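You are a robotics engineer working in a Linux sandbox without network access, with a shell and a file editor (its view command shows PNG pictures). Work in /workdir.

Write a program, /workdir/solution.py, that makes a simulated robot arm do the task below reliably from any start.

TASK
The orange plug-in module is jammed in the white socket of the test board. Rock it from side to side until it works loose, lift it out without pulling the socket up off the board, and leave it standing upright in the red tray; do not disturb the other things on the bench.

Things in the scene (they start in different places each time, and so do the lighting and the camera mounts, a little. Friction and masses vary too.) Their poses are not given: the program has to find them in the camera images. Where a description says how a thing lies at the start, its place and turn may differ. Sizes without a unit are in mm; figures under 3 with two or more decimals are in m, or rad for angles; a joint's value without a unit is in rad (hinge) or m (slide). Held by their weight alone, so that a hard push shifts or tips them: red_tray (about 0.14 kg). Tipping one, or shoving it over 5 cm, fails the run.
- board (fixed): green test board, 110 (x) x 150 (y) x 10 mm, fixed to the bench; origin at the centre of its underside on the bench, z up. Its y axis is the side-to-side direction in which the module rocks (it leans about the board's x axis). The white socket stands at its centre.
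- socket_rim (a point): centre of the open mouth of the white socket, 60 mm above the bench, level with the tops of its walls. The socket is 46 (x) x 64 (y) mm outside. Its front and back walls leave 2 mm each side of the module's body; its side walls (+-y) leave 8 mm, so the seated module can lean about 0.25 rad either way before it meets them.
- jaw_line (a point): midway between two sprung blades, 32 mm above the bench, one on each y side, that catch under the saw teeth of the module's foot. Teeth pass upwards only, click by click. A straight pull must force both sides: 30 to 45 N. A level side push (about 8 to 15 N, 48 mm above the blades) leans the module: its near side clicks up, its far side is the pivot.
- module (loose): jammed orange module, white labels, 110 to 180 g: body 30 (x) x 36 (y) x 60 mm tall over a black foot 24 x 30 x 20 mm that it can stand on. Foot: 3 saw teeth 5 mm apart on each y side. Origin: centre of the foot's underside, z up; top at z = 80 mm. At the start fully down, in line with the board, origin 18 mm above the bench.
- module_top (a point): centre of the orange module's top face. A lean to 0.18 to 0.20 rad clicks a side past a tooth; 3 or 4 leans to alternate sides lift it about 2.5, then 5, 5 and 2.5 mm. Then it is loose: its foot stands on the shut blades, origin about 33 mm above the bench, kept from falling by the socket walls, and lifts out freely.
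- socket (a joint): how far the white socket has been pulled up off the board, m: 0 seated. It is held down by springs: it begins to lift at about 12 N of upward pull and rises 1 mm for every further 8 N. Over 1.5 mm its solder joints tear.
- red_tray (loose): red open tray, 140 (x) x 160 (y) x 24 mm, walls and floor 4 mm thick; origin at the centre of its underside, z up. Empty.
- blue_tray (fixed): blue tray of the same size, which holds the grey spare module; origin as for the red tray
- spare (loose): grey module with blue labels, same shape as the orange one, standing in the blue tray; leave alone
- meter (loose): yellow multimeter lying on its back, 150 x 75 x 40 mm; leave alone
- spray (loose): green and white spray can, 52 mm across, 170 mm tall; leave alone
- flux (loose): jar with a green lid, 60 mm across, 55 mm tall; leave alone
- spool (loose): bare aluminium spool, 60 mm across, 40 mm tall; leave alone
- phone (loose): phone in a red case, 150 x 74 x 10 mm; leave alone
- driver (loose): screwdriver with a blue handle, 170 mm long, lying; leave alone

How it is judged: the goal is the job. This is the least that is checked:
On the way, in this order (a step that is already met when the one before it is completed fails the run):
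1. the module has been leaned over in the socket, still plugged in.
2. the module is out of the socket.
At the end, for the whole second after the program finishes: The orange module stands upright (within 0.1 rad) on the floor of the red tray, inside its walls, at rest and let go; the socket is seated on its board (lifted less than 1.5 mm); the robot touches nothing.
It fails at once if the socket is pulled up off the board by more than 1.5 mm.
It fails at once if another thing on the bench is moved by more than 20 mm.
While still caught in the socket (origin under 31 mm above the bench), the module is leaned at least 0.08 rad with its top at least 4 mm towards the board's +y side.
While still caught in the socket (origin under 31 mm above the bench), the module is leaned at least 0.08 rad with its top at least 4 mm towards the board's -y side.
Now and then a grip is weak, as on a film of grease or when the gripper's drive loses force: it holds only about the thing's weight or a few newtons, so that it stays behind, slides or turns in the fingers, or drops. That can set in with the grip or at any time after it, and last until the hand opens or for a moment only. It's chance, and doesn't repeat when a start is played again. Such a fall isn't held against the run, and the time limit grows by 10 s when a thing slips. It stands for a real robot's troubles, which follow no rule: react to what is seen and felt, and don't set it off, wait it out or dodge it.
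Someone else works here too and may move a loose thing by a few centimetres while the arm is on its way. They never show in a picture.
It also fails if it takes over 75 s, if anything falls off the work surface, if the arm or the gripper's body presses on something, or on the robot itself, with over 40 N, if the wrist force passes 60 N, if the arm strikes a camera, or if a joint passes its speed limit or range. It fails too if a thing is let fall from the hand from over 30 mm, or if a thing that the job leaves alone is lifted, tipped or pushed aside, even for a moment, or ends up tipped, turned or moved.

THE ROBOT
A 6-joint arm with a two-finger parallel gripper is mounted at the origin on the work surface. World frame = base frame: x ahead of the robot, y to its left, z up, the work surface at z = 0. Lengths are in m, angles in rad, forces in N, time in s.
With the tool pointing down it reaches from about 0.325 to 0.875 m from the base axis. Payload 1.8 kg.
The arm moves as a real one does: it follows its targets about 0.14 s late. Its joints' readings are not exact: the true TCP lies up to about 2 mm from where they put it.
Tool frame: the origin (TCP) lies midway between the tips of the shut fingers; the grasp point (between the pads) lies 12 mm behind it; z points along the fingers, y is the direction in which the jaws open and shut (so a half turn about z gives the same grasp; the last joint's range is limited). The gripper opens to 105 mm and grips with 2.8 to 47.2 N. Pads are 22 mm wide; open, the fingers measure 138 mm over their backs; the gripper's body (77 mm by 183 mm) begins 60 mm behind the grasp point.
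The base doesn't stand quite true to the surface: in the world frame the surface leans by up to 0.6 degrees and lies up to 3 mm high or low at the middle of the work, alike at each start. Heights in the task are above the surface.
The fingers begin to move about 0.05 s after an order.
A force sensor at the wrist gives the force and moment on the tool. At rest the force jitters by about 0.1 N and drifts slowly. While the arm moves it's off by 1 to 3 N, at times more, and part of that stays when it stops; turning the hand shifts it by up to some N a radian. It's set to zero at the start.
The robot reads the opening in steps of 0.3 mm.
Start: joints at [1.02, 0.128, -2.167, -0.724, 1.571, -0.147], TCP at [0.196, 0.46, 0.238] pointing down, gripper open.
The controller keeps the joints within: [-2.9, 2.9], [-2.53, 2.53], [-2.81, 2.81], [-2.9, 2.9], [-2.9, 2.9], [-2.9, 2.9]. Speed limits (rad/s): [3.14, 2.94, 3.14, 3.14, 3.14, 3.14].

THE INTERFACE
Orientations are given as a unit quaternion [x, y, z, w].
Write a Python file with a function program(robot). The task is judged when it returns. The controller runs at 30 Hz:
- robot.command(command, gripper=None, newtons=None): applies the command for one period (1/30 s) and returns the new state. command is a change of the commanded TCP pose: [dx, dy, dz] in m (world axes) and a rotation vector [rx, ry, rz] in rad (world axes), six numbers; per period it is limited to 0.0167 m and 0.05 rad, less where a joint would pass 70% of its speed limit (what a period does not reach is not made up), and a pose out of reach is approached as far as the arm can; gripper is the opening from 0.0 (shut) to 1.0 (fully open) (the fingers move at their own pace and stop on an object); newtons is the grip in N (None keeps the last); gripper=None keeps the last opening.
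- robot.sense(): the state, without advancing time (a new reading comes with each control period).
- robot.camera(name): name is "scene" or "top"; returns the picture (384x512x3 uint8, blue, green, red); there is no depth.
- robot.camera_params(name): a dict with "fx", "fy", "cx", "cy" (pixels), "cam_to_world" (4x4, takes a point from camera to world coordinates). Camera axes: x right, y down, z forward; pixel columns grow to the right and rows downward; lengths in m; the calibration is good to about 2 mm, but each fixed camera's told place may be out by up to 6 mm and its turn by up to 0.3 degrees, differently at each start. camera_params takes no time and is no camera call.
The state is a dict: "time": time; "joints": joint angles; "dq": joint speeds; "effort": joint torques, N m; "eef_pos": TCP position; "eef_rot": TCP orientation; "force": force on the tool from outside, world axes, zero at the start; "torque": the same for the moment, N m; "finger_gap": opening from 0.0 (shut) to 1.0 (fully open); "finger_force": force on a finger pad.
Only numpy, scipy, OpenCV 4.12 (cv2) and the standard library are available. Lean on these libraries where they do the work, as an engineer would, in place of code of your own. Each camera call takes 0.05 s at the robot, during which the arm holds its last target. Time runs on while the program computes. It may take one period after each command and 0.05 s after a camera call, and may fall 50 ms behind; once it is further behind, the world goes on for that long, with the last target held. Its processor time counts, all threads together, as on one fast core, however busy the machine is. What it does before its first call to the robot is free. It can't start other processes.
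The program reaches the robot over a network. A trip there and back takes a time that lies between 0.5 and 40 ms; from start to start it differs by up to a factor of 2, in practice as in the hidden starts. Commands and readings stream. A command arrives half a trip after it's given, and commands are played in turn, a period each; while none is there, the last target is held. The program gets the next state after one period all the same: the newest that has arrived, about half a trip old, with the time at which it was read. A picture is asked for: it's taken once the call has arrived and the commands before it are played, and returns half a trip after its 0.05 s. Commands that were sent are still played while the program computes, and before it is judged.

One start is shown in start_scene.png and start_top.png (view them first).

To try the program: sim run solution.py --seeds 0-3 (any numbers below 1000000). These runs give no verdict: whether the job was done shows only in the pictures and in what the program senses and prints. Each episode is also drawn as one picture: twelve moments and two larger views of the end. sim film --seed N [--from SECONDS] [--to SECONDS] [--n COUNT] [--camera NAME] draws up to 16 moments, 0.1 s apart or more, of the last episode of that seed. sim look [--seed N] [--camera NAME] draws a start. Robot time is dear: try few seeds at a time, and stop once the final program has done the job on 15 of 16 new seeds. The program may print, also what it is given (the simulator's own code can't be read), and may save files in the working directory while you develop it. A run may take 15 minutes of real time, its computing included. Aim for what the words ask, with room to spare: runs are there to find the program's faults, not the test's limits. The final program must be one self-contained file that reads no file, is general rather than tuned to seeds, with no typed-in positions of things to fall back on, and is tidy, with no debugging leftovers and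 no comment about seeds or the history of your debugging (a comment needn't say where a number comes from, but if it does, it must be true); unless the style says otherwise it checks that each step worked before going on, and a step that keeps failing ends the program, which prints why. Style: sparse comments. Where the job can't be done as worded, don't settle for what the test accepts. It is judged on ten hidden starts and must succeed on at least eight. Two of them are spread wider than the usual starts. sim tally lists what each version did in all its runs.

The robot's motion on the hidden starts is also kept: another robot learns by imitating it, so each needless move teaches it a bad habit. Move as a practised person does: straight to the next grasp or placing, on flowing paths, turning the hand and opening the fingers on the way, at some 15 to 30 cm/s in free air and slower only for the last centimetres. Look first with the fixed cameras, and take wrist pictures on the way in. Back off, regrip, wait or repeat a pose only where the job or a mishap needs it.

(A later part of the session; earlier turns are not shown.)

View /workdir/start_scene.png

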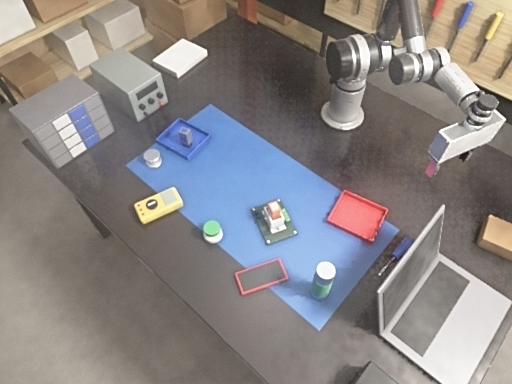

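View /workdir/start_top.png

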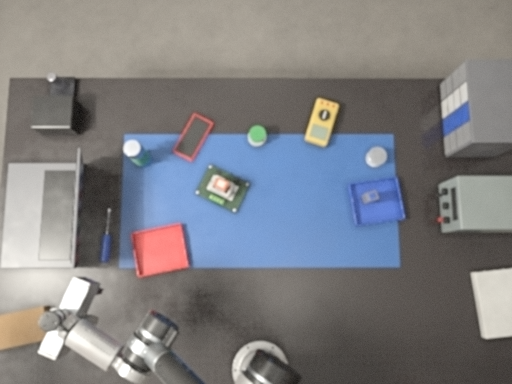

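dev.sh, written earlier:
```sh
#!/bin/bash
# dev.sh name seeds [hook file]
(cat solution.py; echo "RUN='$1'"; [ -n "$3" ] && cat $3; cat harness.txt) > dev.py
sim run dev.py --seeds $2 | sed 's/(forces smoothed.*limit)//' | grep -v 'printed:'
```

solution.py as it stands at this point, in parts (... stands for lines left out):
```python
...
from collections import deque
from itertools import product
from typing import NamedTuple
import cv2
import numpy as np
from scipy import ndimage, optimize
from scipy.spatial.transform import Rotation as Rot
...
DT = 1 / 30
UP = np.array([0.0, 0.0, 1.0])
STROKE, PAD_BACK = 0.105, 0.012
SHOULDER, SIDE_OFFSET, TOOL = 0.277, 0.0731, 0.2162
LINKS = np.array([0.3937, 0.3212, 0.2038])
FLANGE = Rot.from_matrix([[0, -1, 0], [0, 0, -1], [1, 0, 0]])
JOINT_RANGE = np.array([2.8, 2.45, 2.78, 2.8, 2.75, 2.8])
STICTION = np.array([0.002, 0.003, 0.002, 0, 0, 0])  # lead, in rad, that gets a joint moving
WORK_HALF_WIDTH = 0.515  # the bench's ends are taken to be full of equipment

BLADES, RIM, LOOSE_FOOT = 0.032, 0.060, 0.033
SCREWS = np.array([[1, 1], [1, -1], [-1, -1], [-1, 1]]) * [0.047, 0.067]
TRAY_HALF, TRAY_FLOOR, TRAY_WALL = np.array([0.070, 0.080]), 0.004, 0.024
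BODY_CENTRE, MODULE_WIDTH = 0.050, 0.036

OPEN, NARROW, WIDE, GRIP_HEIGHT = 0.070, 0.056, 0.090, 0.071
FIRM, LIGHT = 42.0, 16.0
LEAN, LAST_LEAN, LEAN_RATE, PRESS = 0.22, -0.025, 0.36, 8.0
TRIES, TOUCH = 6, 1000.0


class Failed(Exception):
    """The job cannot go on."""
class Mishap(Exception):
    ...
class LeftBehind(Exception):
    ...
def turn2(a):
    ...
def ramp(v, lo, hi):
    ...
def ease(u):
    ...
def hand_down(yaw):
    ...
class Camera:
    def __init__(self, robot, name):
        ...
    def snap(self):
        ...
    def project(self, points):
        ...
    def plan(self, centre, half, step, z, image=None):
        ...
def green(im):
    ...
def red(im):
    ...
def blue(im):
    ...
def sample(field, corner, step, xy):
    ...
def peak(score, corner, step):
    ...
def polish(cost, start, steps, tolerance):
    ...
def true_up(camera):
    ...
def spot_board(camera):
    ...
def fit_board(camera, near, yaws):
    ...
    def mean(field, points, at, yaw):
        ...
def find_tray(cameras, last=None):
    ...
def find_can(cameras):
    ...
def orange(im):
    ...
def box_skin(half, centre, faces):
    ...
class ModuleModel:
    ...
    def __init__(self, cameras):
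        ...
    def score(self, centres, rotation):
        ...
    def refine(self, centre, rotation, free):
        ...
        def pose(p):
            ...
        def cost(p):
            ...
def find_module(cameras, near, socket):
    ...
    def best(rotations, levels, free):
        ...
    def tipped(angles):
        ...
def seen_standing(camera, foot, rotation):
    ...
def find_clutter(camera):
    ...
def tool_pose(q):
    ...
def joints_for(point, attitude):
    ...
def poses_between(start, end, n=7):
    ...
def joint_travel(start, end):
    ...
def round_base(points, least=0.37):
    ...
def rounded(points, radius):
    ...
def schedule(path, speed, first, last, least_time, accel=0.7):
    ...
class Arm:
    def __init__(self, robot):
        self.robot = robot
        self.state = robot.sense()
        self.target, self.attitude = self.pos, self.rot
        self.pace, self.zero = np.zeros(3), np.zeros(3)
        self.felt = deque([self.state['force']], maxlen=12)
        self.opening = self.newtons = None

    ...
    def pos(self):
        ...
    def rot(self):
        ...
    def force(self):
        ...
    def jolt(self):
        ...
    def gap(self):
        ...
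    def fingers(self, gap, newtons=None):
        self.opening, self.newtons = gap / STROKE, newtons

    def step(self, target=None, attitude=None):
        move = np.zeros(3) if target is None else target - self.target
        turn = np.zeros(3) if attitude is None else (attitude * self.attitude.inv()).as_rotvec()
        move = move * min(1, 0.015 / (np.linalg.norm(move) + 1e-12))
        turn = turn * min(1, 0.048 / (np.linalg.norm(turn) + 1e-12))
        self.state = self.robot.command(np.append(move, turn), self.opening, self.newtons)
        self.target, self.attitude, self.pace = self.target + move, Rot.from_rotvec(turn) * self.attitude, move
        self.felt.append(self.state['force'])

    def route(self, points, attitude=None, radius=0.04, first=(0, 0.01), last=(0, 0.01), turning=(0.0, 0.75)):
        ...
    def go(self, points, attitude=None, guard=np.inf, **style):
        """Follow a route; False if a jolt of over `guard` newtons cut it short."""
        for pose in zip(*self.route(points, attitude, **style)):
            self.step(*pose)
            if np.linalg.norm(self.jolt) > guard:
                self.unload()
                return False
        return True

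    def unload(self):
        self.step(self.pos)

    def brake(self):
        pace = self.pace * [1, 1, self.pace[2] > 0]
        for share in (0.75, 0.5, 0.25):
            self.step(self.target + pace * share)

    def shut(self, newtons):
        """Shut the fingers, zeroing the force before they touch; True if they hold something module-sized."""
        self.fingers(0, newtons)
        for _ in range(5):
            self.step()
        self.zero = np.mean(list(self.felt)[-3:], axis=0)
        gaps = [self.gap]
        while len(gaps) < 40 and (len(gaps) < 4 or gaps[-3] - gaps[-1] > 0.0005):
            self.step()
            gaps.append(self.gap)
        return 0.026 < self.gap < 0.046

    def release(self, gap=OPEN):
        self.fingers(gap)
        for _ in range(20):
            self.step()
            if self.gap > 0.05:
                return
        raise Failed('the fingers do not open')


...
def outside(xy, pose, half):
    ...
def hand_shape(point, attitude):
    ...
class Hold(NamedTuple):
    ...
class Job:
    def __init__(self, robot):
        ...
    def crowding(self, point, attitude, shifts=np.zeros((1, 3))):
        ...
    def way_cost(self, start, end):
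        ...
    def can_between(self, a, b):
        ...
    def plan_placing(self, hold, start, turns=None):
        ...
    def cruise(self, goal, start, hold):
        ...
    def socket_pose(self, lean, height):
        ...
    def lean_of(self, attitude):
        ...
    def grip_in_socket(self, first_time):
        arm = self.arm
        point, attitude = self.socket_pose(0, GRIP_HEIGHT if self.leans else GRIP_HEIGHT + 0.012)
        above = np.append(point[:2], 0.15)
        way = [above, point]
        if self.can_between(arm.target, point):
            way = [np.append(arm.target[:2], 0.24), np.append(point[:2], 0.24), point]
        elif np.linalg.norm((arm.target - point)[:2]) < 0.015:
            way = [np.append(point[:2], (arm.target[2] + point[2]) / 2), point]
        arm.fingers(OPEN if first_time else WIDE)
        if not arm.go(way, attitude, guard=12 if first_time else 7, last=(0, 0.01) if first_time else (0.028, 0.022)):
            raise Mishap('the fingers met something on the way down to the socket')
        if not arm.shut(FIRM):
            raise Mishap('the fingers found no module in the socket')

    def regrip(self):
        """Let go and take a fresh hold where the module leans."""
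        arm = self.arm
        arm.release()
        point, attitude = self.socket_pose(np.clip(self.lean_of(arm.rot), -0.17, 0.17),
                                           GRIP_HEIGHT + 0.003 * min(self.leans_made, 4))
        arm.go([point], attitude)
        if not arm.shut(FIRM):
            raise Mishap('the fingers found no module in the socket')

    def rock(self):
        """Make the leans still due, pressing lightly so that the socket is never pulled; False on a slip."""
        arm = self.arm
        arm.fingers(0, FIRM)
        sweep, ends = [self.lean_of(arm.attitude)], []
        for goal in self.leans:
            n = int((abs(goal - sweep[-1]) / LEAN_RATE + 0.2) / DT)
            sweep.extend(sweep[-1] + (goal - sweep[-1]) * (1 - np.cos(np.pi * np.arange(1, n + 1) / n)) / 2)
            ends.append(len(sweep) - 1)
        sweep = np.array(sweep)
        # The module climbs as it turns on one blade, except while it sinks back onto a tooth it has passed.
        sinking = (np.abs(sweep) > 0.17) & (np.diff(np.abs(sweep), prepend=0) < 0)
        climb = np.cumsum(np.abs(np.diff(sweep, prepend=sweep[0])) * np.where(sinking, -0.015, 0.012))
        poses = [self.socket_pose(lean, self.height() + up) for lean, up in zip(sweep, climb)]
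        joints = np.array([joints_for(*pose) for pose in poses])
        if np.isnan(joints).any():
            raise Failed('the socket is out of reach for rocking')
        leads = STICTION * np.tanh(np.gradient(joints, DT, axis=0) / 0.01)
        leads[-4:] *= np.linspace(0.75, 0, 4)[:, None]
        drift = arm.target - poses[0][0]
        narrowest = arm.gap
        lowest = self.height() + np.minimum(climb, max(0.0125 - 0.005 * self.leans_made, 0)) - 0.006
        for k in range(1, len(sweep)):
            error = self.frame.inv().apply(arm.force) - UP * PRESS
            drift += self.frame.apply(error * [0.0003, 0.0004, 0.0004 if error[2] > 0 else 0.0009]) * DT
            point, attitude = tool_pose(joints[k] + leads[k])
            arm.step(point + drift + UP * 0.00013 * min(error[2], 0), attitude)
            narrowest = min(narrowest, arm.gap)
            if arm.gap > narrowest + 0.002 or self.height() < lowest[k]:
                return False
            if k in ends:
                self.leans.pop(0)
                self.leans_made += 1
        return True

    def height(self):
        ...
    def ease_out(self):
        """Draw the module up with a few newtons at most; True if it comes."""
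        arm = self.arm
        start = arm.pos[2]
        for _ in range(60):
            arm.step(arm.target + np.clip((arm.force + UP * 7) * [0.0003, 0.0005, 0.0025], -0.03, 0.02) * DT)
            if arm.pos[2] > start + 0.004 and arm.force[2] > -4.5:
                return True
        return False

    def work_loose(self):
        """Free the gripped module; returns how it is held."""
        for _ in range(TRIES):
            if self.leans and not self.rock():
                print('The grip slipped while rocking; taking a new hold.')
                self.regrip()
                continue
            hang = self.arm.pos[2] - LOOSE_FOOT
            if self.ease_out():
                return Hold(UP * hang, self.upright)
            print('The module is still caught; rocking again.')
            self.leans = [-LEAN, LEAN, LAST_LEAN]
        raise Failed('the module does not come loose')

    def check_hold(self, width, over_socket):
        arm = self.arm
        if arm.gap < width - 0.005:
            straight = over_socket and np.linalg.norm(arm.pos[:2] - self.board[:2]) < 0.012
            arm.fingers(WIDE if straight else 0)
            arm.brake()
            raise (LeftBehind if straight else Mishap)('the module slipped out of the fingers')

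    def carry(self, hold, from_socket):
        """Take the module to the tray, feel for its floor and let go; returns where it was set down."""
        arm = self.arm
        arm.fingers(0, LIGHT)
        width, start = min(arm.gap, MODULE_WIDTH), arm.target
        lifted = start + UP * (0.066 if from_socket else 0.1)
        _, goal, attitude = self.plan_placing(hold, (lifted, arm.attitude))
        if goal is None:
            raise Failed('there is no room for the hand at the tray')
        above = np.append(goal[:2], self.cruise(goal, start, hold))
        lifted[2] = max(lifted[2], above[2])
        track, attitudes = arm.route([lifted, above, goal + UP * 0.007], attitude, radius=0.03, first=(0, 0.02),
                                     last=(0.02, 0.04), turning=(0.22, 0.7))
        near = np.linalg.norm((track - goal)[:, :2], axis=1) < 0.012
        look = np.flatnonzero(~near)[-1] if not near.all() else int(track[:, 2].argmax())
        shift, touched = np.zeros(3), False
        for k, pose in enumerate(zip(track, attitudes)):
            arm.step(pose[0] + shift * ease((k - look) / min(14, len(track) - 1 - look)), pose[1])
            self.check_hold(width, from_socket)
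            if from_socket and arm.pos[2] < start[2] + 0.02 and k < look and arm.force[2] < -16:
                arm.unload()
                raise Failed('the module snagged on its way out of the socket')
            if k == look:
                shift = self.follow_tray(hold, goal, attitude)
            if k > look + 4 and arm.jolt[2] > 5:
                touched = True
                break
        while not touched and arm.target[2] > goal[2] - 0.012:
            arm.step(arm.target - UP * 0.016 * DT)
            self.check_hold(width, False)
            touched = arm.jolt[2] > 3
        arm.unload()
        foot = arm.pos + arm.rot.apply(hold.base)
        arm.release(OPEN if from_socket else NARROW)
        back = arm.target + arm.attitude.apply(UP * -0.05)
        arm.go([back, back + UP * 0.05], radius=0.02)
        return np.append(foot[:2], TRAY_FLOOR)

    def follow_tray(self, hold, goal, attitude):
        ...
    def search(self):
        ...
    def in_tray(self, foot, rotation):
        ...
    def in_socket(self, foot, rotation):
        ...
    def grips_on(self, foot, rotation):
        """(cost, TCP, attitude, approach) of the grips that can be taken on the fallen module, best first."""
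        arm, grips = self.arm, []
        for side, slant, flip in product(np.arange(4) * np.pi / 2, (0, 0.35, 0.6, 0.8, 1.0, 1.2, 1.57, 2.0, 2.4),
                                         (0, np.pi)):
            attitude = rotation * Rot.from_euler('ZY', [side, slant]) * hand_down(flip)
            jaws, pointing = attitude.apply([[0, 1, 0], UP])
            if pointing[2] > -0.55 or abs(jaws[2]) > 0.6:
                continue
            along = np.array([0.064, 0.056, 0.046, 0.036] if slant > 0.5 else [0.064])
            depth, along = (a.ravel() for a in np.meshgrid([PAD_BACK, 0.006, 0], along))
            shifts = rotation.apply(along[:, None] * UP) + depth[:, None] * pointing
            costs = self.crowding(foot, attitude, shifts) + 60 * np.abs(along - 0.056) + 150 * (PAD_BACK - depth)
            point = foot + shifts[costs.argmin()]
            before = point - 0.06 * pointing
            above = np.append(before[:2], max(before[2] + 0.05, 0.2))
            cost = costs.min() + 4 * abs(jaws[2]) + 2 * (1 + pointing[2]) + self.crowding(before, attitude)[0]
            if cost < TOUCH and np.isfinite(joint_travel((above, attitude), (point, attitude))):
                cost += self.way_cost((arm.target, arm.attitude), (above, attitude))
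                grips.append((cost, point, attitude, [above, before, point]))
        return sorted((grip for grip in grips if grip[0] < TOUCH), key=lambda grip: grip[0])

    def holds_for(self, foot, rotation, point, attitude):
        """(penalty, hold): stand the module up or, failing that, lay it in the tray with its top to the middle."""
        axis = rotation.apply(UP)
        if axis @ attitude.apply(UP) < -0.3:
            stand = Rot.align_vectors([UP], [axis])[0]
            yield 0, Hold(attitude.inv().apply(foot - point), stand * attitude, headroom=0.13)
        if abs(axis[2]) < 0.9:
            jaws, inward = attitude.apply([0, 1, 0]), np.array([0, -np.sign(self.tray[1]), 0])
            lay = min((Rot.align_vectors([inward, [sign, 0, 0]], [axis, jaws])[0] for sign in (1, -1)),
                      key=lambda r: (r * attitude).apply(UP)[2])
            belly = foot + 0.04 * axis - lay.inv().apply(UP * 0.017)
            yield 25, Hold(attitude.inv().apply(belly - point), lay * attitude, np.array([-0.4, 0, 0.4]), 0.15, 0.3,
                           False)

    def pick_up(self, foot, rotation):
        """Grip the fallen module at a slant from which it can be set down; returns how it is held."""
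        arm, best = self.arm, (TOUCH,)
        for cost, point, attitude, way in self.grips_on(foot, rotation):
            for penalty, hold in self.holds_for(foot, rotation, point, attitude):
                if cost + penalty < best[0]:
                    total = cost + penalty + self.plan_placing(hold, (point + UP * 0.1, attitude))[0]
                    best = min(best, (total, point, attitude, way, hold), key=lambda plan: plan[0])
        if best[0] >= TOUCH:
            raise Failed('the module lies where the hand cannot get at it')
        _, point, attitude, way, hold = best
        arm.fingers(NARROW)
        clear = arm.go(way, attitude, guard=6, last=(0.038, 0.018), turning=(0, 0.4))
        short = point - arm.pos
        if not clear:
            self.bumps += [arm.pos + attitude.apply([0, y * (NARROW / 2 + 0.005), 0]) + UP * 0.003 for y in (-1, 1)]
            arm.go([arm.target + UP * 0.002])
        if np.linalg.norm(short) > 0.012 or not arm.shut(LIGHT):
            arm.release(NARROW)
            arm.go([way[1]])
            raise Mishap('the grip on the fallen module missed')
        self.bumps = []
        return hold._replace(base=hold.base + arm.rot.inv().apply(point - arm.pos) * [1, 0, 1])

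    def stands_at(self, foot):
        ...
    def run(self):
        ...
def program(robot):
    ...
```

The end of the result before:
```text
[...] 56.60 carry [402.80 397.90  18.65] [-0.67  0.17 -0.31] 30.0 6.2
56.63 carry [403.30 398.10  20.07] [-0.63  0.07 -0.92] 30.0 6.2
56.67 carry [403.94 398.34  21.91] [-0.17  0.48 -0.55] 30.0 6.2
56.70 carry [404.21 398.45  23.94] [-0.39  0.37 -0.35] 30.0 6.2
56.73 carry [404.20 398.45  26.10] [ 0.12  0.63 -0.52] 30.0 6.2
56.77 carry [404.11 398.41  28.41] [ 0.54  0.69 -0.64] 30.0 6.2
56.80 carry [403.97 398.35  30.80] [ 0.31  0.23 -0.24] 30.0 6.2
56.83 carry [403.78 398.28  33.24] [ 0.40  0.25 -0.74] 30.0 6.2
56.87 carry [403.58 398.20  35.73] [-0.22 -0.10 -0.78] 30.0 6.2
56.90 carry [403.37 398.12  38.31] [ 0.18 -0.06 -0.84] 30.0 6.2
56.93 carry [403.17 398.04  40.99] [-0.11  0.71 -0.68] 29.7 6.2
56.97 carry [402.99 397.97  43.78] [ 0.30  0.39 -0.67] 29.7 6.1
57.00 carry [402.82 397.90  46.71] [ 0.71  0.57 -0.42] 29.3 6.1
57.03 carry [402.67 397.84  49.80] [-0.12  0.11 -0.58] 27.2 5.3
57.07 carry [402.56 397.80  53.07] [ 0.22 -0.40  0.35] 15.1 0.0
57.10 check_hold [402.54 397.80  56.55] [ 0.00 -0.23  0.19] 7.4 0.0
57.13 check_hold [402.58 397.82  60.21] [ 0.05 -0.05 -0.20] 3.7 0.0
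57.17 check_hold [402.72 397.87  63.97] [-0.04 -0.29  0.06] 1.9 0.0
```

```bash
cd /workdir; cat > scan.py <<'E'
import pickle,sys,numpy as np,itertools
for f in sys.argv[1:]:
    L=pickle.load(open(f,'rb'))['L'];out=[]
    for k,g in itertools.groupby(L,key=lambda s:(s['tag'],s['g']==0)):
        g=list(g)
        if k[1] and k[0] in('rock','lean_to','ease_out','carry','run'):
            ff=np.array([s['finger_force'] for s in g]);gp=np.array([s['finger_gap']*105 for s in g])
            out.append('%s@%.1f %.0f/%.0f gap %.1f-%.1f'%(k[0][:2],g[ff.argmin()]['time'],ff.min(),np.median(ff),gp.min(),gp.max()))
    print(f[5:],' | '.join(out))
E
python3 scan.py logs/[a-e]_*; python3 - <<'E'
import pickle,numpy as np
np.set_printoptions(precision=2,suppress=True,linewidth=200,floatmode='fixed')
d=pickle.load(open('logs/c_509_108.pkl','rb'))
for s in d['L']:
    if 7.6<s['time']<8.3: print('%.2f'%s['time'],s['tag'],s['eef_pos']*1000,s['force']-s['zero'],'%.1f %.1f'%(s['finger_gap']*105,s['finger_force']))
E
```

```text
a_478_-55.pkl le@7.6 42/42 gap 35.5-35.8 | ea@8.9 42/42 gap 35.8-35.8 | ru@12.8 42/42 gap 35.5-35.8
a_581_57.pkl le@3.8 42/42 gap 35.5-35.8 | ea@8.0 42/42 gap 35.8-35.8 | ru@8.5 42/42 gap 35.8-35.8
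a_585_-19.pkl le@6.5 14/42 gap 35.5-36.1 | ea@8.2 42/42 gap 35.8-35.8 | ru@12.8 42/42 gap 35.8-35.8
a_585_-39.pkl le@5.0 42/42 gap 35.5-35.8 | ea@8.5 42/42 gap 35.8-35.8 | ru@9.1 42/42 gap 35.8-35.8
b_478_-55.pkl le@4.0 42/42 gap 35.8-35.8 | ea@9.1 42/42 gap 35.8-35.8 | ru@11.6 42/42 gap 35.8-35.8
b_581_57.pkl le@3.8 42/42 gap 35.8-35.8 | ea@8.4 42/42 gap 35.8-35.8 | ru@8.8 42/42 gap 35.8-35.8
b_637_4.pkl le@7.2 42/42 gap 35.8-35.8 | ea@9.4 42/42 gap 35.8-35.8 | ru@10.1 42/42 gap 35.8-35.8
b_672_8.pkl le@7.8 21/42 gap 35.8-35.8 | ea@9.7 42/42 gap 35.8-35.8 | ru@10.0 42/42 gap 35.8-35.8
c_509_108.pkl ro@3.4 42/42 gap 35.8-35.8 | ea@8.0 5/19 gap 36.1-38.3 | ca@12.2 19/19 gap 37.4-37.7
c_555_-56.pkl ro@4.1 19/42 gap 35.8-35.8 | ea@8.4 20/20 gap 35.8-35.8 | ca@8.6 20/20 gap 35.8-35.8
c_593_97.pkl ro@3.7 41/42 gap 35.8-35.8 | ea@8.2 20/20 gap 36.1-36.1 | ca@8.4 20/20 gap 35.8-36.1
c_627_15.pkl ro@7.6 42/42 gap 35.5-35.8 | ea@8.7 20/20 gap 35.8-35.8 | ca@12.9 20/20 gap 35.8-35.8
c_637_4.pkl ro@6.4 42/42 gap 35.5-35.8 | ea@8.5 20/20 gap 35.8-35.8 | ca@8.8 20/20 gap 35.8-35.8
c_672_8.pkl ro@7.8 42/42 gap 35.8-35.8 | ea@8.6 20/20 gap 35.8-35.8 | ca@9.0 20/20 gap 35.8-35.8
d_416_160.pkl ro@3.2 42/42 gap 35.5-35.8 | ea@7.7 42/42 gap 35.8-35.8 | ca@8.0 20/20 gap 35.8-35.8 | ca@9.1 0/0 gap 29.3-41.1
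d_514_-106.pkl ro@4.1 42/42 gap 35.8-35.8 | ea@8.5 42/42 gap 35.8-35.8 | ca@8.9 20/20 gap 35.8-35.8 | ca@11.1 0/0 gap 29.3-41.1
d_533_-13.pkl ro@4.7 42/42 gap 35.8-35.8 | ea@8.4 42/42 gap 35.8-35.8 | ca@8.9 20/20 gap 35.8-35.8 | ca@10.4 0/0 gap 30.6-41.4 | ca@17.1 10/20 gap 35.8-35.8
d_639_81.pkl ro@6.2 42/42 gap 35.8-35.8 | ea@8.2 42/42 gap 35.8-35.8 | ca@8.6 20/20 gap 35.8-35.8 | ca@10.2 0/0 gap 29.3-41.1
e_416_160.pkl ro@3.2 42/42 gap 35.5-35.8 | ea@7.7 42/42 gap 35.8-35.8 | ca@8.0 16/16 gap 35.8-35.8 | ca@9.1 0/0 gap 29.3-41.1 | ca@22.2 16/16 gap 35.8-36.1
e_514_-106.pkl ro@4.1 42/42 gap 35.8-35.8 | ea@8.5 42/42 gap 35.8-35.8 | ca@8.9 16/16 gap 35.8-35.8 | ca@11.1 0/0 gap 29.3-41.1 | ca@43.6 16/16 gap 30.0-30.0 | ca@57.1 0/6 gap 15.1-30.0
e_639_81.pkl ro@6.2 42/42 gap 35.8-35.8 | ea@8.2 42/42 gap 35.8-35.8 | ca@9.0 16/16 gap 35.8-35.8 | ca@10.2 0/0 gap 29.3-41.1
7.61 rock [511.44 110.95  86.16] [ 6.39 -4.89  7.21] 35.8 42.2
7.64 rock [511.46 110.41  86.26] [ 7.05 -4.57  7.42] 35.8 42.3
7.67 rock [511.56 110.00  86.38] [ 7.08 -4.84 10.55] 35.8 42.2
7.71 ease_out [511.42 109.99  86.25] [ 2.96 -4.30 14.96] 36.1 20.3
7.74 ease_out [511.37 109.84  86.17] [ 3.21 -4.09 17.24] 36.1 20.3
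7.78 ease_out [511.28 109.83  86.12] [ 3.45 -3.73 17.85] 36.1 20.4
7.81 ease_out [511.09 109.83  86.11] [ 4.50 -3.89 16.44] 36.1 20.4
7.84 ease_out [510.78 109.83  86.13] [ 5.22 -3.93 13.87] 36.1 20.4
7.88 ease_out [510.40 109.83  86.19] [ 6.41 -4.04 10.80] 36.1 20.4
7.91 ease_out [509.77 109.93  86.11] [ 4.04 -2.44  2.14] 36.5 19.9
7.94 ease_out [508.45 110.26  85.35] [ 1.18 -2.68  0.31] 37.7 7.1
7.97 ease_out [507.62 110.65  85.09] [ 0.53 -1.28  0.77] 38.3 5.3
8.01 ease_out [507.13 110.72  85.23] [ 0.90 -1.19  0.88] 38.3 4.9
8.04 ease_out [506.76 110.72  85.62] [ 0.68 -1.48  0.22] 38.3 4.8
8.07 ease_out [506.57 110.57  86.28] [ 1.86 -3.19 -3.03] 38.0 19.7
8.11 ease_out [506.23 110.20  86.84] [ 0.93 -2.05 -4.47] 37.7 19.5
8.14 ease_out [506.17 109.86  87.69] [-0.08 -1.35 -1.62] 37.7 19.1
8.18 ease_out [506.49 109.93  88.82] [-0.66  0.03 -1.55] 37.7 19.1
8.21 ease_out [507.23 109.78  90.14] [-0.40 -0.45 -1.19] 37.7 19.1
8.24 ease_out [508.02 109.59  91.40] [ 0.09  0.21 -1.06] 37.7 19.1
8.28 carry [508.67 109.42  92.45] [ 0.18  0.55 -1.30] 37.7 19.1
```

```bash
cd /workdir; python3 - <<'E'
import pickle,numpy as np
for f,t in(('a_585_-19',6.5),('b_672_8',7.8),('c_555_-56',4.1),('d_533_-13',17.1)):
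    print(f,[round(s['finger_force']) for s in pickle.load(open('logs/%s.pkl'%f,'rb'))['L'] if abs(s['time']-t)<.3])
s=open('solution.py').read()
def rep(a,b):
    global s
    assert s.count(a)==1,(a,s.count(a))
    s=s.replace(a,b)
def between(a,b,new):
    global s
    i=s.index(a);j=s.index(b,i);s=s[:i]+new+s[j:]
rep("FIRM, LIGHT = 42.0, 16.0","LIGHT, FIRM, HARDEST = 16.0, 42.0, 47.0")
rep('''        self.opening = self.newtons = None
''','''        self.opening, self.newtons = None, FIRM
        self.slack = 0  # periods for which the pads have pressed much less than asked
''')
rep('''        self.opening, self.newtons = gap / STROKE, newtons
''','''        self.opening, self.newtons = gap / STROKE, newtons or self.newtons
''')
rep('''        self.felt.append(self.state['force'])
''','''        self.felt.append(self.state['force'])
        self.slack = self.slack + 1 if self.state['finger_force'] < 0.65 * self.newtons else 0
''')
between("    def shut(self","    def release",'''    def shut(self, newtons, tare=False):
        """Shut the fingers, zeroing the force before they touch; True if they hold something module-sized."""
        self.fingers(0, newtons)
        gaps = []
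        while len(gaps) < 40 and (len(gaps) < 8 or gaps[-3] - gaps[-1] > 0.0005):
            self.step()
            gaps.append(self.gap)
            if tare and len(gaps) == 4:
                self.zero = np.median(list(self.felt)[-3:], axis=0)
        self.slack = 0
        return 0.026 < self.gap < 0.046

''')
rep('''        if not arm.shut(FIRM):
            raise Mishap('the fingers found no module in the socket')

    def regrip''','''        if not arm.shut(FIRM, tare=True):
            raise Mishap('the fingers found no module in the socket')

    def regrip''')
rep('''        arm.release()
        point, attitude = self.socket_pose(np.clip(self.lean_of(arm.rot), -0.17, 0.17),
                                           GRIP_HEIGHT + 0.003 * min(self.leans_made, 4))
        arm.go([point], attitude)
''','''        print('The grip slipped in the socket; taking a new hold.')
        lean = np.clip(self.lean_of(arm.rot), -0.17, 0.17) if self.leans else 0
        arm.release()
        point, attitude = self.socket_pose(lean, GRIP_HEIGHT + 0.003 * min(self.leans_made, 4))
        arm.go([point], attitude)
''')
rep("if arm.gap > narrowest + 0.002 or self.height() < lowest[k]:","if arm.slack > 5 or arm.gap > narrowest + 0.002 or self.height() < lowest[k]:")
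between("        start = arm.pos[2]\n        for _ in range(60)","    def check_hold",'''        start = arm.pos[2]
        q = joints_for(arm.target, arm.attitude)
        rising = joints_for(arm.target + UP * 0.005, arm.attitude) - q
        arm.step(*tool_pose(q + STICTION * np.tanh(rising / 0.002)))
        for _ in range(60):
            arm.step(arm.target + np.clip((arm.force + UP * 9) * [0.0004, 0.0004, 0.002], -0.03, 0.02) * DT)
            if arm.pos[2] - start > (0.004 if arm.force[2] > -5 else 0.008):
                return True
        return False

    def work_loose(self):
        """Free the gripped module; returns how it is held."""
        arm = self.arm
        for _ in range(TRIES):
            if self.leans and not self.rock():
                self.regrip()
                continue
            hang = arm.pos[2] - LOOSE_FOOT
            came = self.ease_out()
            if arm.slack > 1 or arm.gap > MODULE_WIDTH + 0.0015:
                self.regrip()
            elif came:
                return Hold(UP * hang, self.upright)
            else:
                print('The module is still caught; rocking again.')
                self.leans = [-LEAN, LEAN, LAST_LEAN]
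        raise Failed('the module does not come loose')

''')
rep('''        arm = self.arm
        if arm.gap < width - 0.005:''','''        arm = self.arm
        if arm.slack > 1:
            arm.fingers(0, HARDEST)
        if arm.gap < width - 0.005:''')
between("            if k > look + 4 and arm.jolt","            self.check_hold(width, False)",'''            touched = k > look + 4 and arm.jolt[2] > 5
            # After a slip the module may hang lower than thought, so the floor is felt for from higher up.
            if touched or (k > look and arm.newtons == HARDEST and arm.target[2] < goal[2] + 0.035):
                break
        goal = goal + shift
        while not touched and arm.target[2] > goal[2] - 0.012:
            arm.step(arm.target + np.append(np.clip((goal - arm.target)[:2], -0.002, 0.002), -0.016 * DT))
''')
rep("np.meshgrid([PAD_BACK, 0.006, 0], along)","np.meshgrid([PAD_BACK, 0.006, 0, -0.005], along)")
rep('''            yield 25, Hold(attitude.inv().apply(belly - point), lay * attitude, np.array([-0.4, 0, 0.4]), 0.15, 0.3,
                           False)
''','''            hold = Hold(attitude.inv().apply(belly - point), lay * attitude, headroom=0.15, leeway=0.3, standing=False)
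            yield 25, hold._replace(turns=np.array([-0.4, 0, 0.4]))
            yield 45, hold
''')
rep('''        short = point - arm.pos
''','''        top = max(foot[2], (foot + rotation.apply(UP * 0.07))[2]) + 0.012
        deep_enough = clear or arm.pos[2] < top - 0.005 and np.linalg.norm(point - arm.pos) < 0.022
''')
rep("if np.linalg.norm(short) > 0.012 or not arm.shut(LIGHT):","if not (deep_enough and arm.shut(LIGHT)):")
open('solution.py','w').write(s)
E
cat > weak.txt <<'E'
_n={'on':None,'over':False,'t0':None}
def hook(s,tag,c,g,n):
    j=s.job;t=j.arm.state['time']
    if tag=='rock' and _n['t0'] is None:_n['t0']=t
    delay={585:0,586:1.5,581:4.5,478:3.2,672:5.0,637:6.0}.get(round(j.board[0]*1000),2.4)
    if _n['t0'] is not None and t>=_n['t0']+delay and not _n['over']:
        if not _n['on']:_n['on']=1;print('weak at',round(t,1),tag)
        if g>.3:_n['over']=True
        else: return c,g,2.8
    return c,g,n
E
rm logs/w_*; ./dev.sh w 1-5 weak.txt | grep -v drawn; python3 plot.py logs/w_*
```

View /workdir/z1.png

```text
a_585_-19 [42, 42, 42, 42, 42, 42, 42, 42, 31, 16, 14, 42, 42, 42, 42, 42, 42, 42, 43]
b_672_8 [42, 42, 42, 42, 42, 42, 42, 42, 21, 42, 42, 42, 42, 42, 42, 42, 42, 42, 42]
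c_555_-56 [42, 42, 42, 25, 20, 19, 19, 19, 19, 42, 42, 42, 42, 42, 42, 42, 42, 42]
d_533_-13 [20, 20, 20, 13, 11, 10, 10, 10, 10, 20, 20, 20, 20, 20, 20, 20, 20, 20]
seed 1: ran (16.22 s, 0.15 s of it while the program computed)
  peaks : {'wrist_N': 26.85, 'joint_speed': 0.22}
    weak at 3.8 rock
    The grip slipped in the socket; taking a new hold.
    The module stands in the red tray.
    rise 11.5 carry Fz max 11.8 logs/w_585_-19.pkl board [ 0.585 -0.019  0.449] tray [0.56  0.376 0.03 ] pull 11.7 press 28.6 side 14.7
seed 2: ran (16.02 s, 0.15 s of it while the program computed)
  peaks : {'wrist_N': 29.1, 'joint_speed': 0.25}; upsets: ['red_tray was moved 19 mm at 11.6 s']
    weak at 8.1 ease_out
    The grip slipped in the socket; taking a new hold.
    The module stands in the red tray.
    rise 14.1 carry Fz max 14.4 logs/w_581_57.pkl board [ 0.581  0.057 -0.409] tray [ 0.464 -0.376 -0.17 ] pull 7.4 press 29.5 side 9.8
seed 3: ran (15.79 s, 0.15 s of it while the program computed)
  peaks : {'wrist_N': 33.16, 'joint_speed': 0.27}; upsets: ['red_tray was moved 25 mm at 10.9 s']
    weak at 6.9 rock
    The grip slipped in the socket; taking a new hold.
    The module stands in the red tray.
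    rise 9.0 carry Fz max 20.7 logs/w_478_-55.pkl board [ 0.478 -0.055  0.08 ] tray [ 0.38  -0.364  0.03 ] pull 6.5 press 35.0 side 14.0
seed 4: ran (15.57 s, 0.16 s of it while the program computed)
  peaks : {'wrist_N': 25.42, 'joint_speed': 0.25}
    weak at 8.9 carry
    The module stands in the red tray.
    rise 14.0 carry Fz max 12.5 logs/w_672_8.pkl board [ 0.672  0.008 -0.421] tray [0.62  0.284 0.03 ] pull 9.7 press 25.5 side 12.5
seed 5: ran (16.67 s, 0.16 s of it while the program computed)
  peaks : {'wrist_N': 29.13, 'joint_speed': 0.28}
    The grip slipped in the socket; taking a new hold.
    weak at 9.8 carry
    The module stands in the red tray.
    rise 10.7 carry Fz max 16.8 logs/w_637_4.pkl board [ 0.637  0.004 -0.225] tray [ 0.512 -0.292 -0.17 ] pull 13.1 press 25.2 side 16.1
5 run
```

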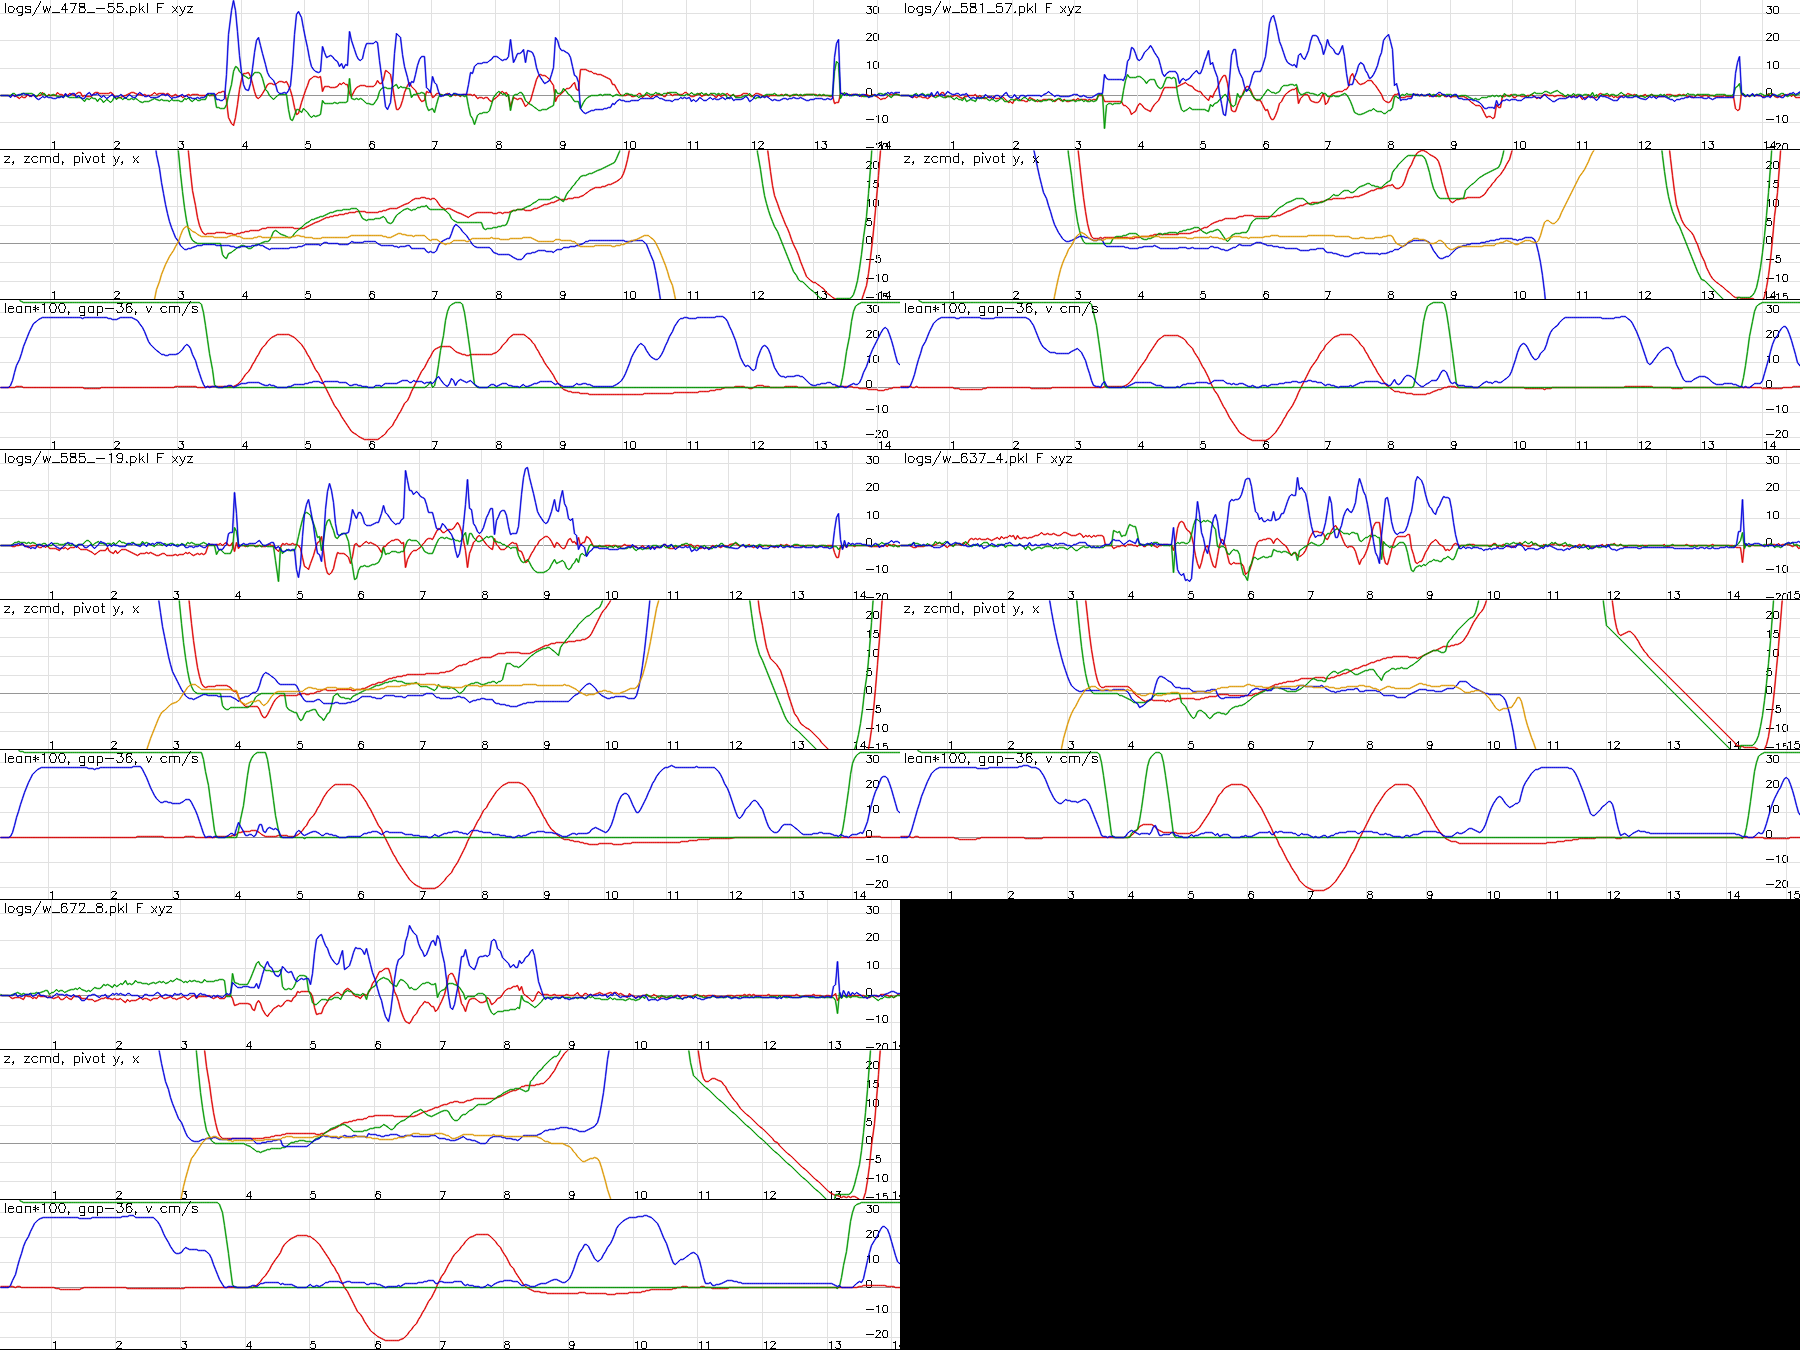

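```bash
cd /workdir; python3 - <<'E'
s=open('solution.py').read()
def rep(a,b):
    global s
    assert s.count(a)==1,(a,s.count(a))
    s=s.replace(a,b)
rep('''        drift = arm.target - poses[0][0]
''','''        asked = joints_for(arm.target, arm.attitude)
        drift = tool_pose(asked - np.clip(asked - arm.state['joints'], -STICTION, STICTION))[0] - poses[0][0]
''')
rep("- UP * PRESS\n","- UP * PRESS * min(0.3 + k * DT, 1)\n")
rep('''        """Follow a route; False if a jolt of over `guard` newtons cut it short."""''','''        """Follow a route; False if a jolt cut it short, of over `guard` newtons near its end."""''')
rep('''            if np.linalg.norm(self.jolt) > guard:''','''            if np.linalg.norm(self.jolt) > (guard if np.linalg.norm(pose[0] - points[-1]) < 0.06 else 2.5 * guard):''')
rep('''        poses = [self.socket_pose(lean, self.height() + up) for lean, up in zip(sweep, climb)]''','''        poses = [self.socket_pose(lean, height) for lean, height in zip(sweep, self.height() + climb)]''')
open('solution.py','w').write(s)
E
./dev.sh f 10-11 drop.txt | grep -v drawn;  ./dev.sh f 14-17 drop.txt | grep -v drawn; python3 off.py logs/f_*; python3 scan.py logs/f_*
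```

View /workdir/z2.png

```text
seed 10: ran (25.72 s, 0.59 s of it while the program computed)
  peaks : {'wrist_N': 27.99, 'joint_speed': 0.45}
    Mishap: the module slipped out of the fingers.
    The module stands in the red tray.
    rise 14.3 carry Fz max 21.0 logs/f_639_81.pkl board [ 0.639  0.081 -0.355] tray [ 0.548  0.404 -0.07 ] pull 4.8 press 28.0 side 16.2
seed 11: ran (35.8 s, 1.43 s of it while the program computed)
  peaks : {'wrist_N': 25.48, 'joint_speed': 0.39}
    Mishap: the module slipped out of the fingers.
    The module is not yet seen standing in the tray; looking closer.
    Stopped: the module is lost from view.
    rise 14.2 carry Fz max 0.4 logs/f_514_-106.pkl board [ 0.514 -0.106 -0.465] tray [0.4  0.4  0.03] pull 5.1 press 25.0 side 9.3
2 run
seed 14: ran (36.08 s, 1.47 s of it while the program computed)
  peaks : {'wrist_N': 26.11, 'joint_speed': 0.32}
    Mishap: the module slipped out of the fingers.
    Mishap: the grip on the fallen module missed.
    The module is not yet seen standing in the tray; looking closer.
    The module stands in the red tray.
    rise 14.3 carry Fz max 27.4 logs/f_543_-123.pkl board [ 0.543 -0.123  0.363] tray [ 0.4    0.424 -0.27 ] pull 6.3 press 26.4 side 10.1
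seed 15: ran (26.8 s, 0.59 s of it while the program computed)
  peaks : {'wrist_N': 20.91, 'joint_speed': 0.41}
    The grip slipped in the socket; taking a new hold.
    Mishap: the module slipped out of the fingers.
    The module stands in the red tray.
    rise 6.3 carry Fz max 12.1 logs/f_550_-66.pkl board [ 0.55  -0.066 -0.452] tray [0.5   0.324 0.23 ] pull 3.2 press 23.2 side 8.5
seed 16: ran (61.65 s, 2.09 s of it while the program computed)
  peaks : {'wrist_N': 31.52, 'joint_speed': 0.4}; upsets: ['red_tray was moved 20 mm at 0.8 s']
    The grip slipped in the socket; taking a new hold.
    Mishap: the module slipped out of the fingers.
    The module is not yet seen standing in the tray; looking closer.
    The module is not yet seen standing in the tray; looking closer.
    The module is not yet seen standing in the tray; looking closer.
    The module stands in the red tray.
    rise 15.3 carry Fz max 11.3 logs/f_530_55.pkl board [ 0.53   0.055 -0.159] tray [0.376 0.304 0.13 ] pull 5.9 press 33.2 side 15.5
seed 17: ran (28.38 s, 0.07 s of it while the program computed)
  peaks : {'wrist_N': 42.11, 'joint_speed': 0.26}
    The grip slipped in the socket; taking a new hold.
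    The module is still caught; rocking again.
    The grip slipped in the socket; taking a new hold.
    The grip slipped in the socket; taking a new hold.
    The module is still caught; rocking again.
    The module is still caught; rocking again.
    Stopped: the module does not come loose.
    rise 19.2 carry Fz max 0.0 logs/f_557_43.pkl board [ 0.557  0.043 -0.132] tray [0.364 0.228 0.03 ] pull 22.3 press 24.7 side 38.3
4 run
logs/f_514_-106.pkl search 13.4 (array([0.408, 0.49 , 0.026]), array([ 0.081, -0.997,  0.   ])) 0.26s
logs/f_514_-106.pkl stand -0.75 lying -0.26 [-37.58   56.235] False
logs/f_514_-106.pkl search 31.5 None 0.29s
logs/f_514_-106.pkl search 34.1 None 0.26s
logs/f_530_55.pkl search 12.8 (array([0.423, 0.206, 0.038]), array([-0.228,  0.974,  0.   ])) 0.27s
logs/f_530_55.pkl stand 0.75 lying 1.55 [19.382 -5.124] False
logs/f_530_55.pkl search 26.5 (array([0.365, 0.302, 0.002]), array([-0.342,  0.82 ,  0.458])) 0.26s
logs/f_530_55.pkl stand 0.70 lying 1.48 [14.807  9.016] False
logs/f_530_55.pkl search 37.8 (array([0.364, 0.301, 0.002]), array([-0.24 ,  0.855,  0.459])) 0.24s
logs/f_530_55.pkl stand 0.60 lying 1.43 [15.217 13.742] False
logs/f_530_55.pkl search 49.1 (array([0.377, 0.298, 0.022]), array([-0.256,  0.967,  0.   ])) 0.24s
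logs/f_530_55.pkl stand 0.00 lying 0.66 [658.424 181.48 ] False
logs/f_543_-123.pkl search 13.3 (array([0.381, 0.257, 0.017]), array([-0.292,  0.957,  0.   ])) 0.26s
logs/f_543_-123.pkl search 20.2 (array([0.381, 0.257, 0.017]), array([-0.292,  0.956,  0.   ])) 0.27s
logs/f_543_-123.pkl stand 0.20 lying 0.36 [ 39.003 -22.431] False
logs/f_543_-123.pkl search 34.4 (array([0.412, 0.421, 0.011]), array([0., 0., 1.])) 0.26s
logs/f_550_-66.pkl search 14.2 (array([0.512, 0.32 , 0.023]), array([-0.208,  0.978,  0.   ])) 0.25s
logs/f_550_-66.pkl stand 0.82 lying 0.76 [ 28.961 -56.374] False
logs/f_639_81.pkl search 12.8 (array([0.547, 0.347, 0.02 ]), array([ 0.012,  1.   , -0.   ])) 0.26s
logs/f_639_81.pkl stand -0.76 lying 0.61 [-19.973   7.806] False
f_514_-106.pkl ro@4.1 42/42 gap 35.8-35.8 | ea@8.4 42/42 gap 35.8-35.8 | ca@8.7 16/16 gap 35.8-35.8 | ca@11.1 0/0 gap 29.3-41.1 | ca@21.4 16/16 gap 30.0-30.0
f_530_55.pkl ro@3.7 4/5 gap 35.8-36.1 | ro@5.0 42/42 gap 35.5-35.8 | ea@9.1 42/42 gap 35.8-35.8 | ca@9.5 16/16 gap 35.8-35.8 | ca@10.6 0/0 gap 29.3-41.1 | ca@23.3 15/15 gap 30.6-30.9 | ca@34.7 15/15 gap 30.6-30.6 | ca@45.9 15/15 gap 30.3-30.9 | ca@59.0 16/16 gap 30.0-30.0
f_543_-123.pkl ro@4.2 42/42 gap 35.8-35.8 | ea@8.9 42/42 gap 35.8-35.8 | ca@9.5 16/16 gap 35.8-35.8 | ca@11.1 0/0 gap 29.3-41.1 | ca@25.7 4/47 gap 35.5-36.5
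f_550_-66.pkl ro@7.3 10/42 gap 35.8-36.5 | ro@8.3 41/41 gap 36.5-37.1 | ea@9.5 41/41 gap 36.5-36.5 | ca@9.6 16/16 gap 36.1-36.1 | ca@11.6 0/0 gap 20.4-41.4 | ca@24.1 16/16 gap 30.0-30.0
f_557_43.pkl ro@6.5 40/42 gap 35.8-37.1 | ro@7.9 42/42 gap 35.8-35.8 | ea@9.1 42/42 gap 35.8-35.8 | ro@12.6 40/42 gap 35.8-37.4 | ea@14.5 44/44 gap 37.4-37.7 | ea@17.2 41/42 gap 37.7-38.0 | ea@20.2 41/41 gap 37.1-37.4 | ro@23.5 39/43 gap 35.8-38.3 | ea@26.3 43/44 gap 36.8-36.8
f_639_81.pkl ro@7.1 42/42 gap 35.8-35.8 | ea@8.2 42/42 gap 35.8-35.8 | ca@8.8 13/16 gap 35.8-35.8 | ca@10.2 0/0 gap 29.3-41.1 | ca@20.7 16/16 gap 35.8-35.8
```

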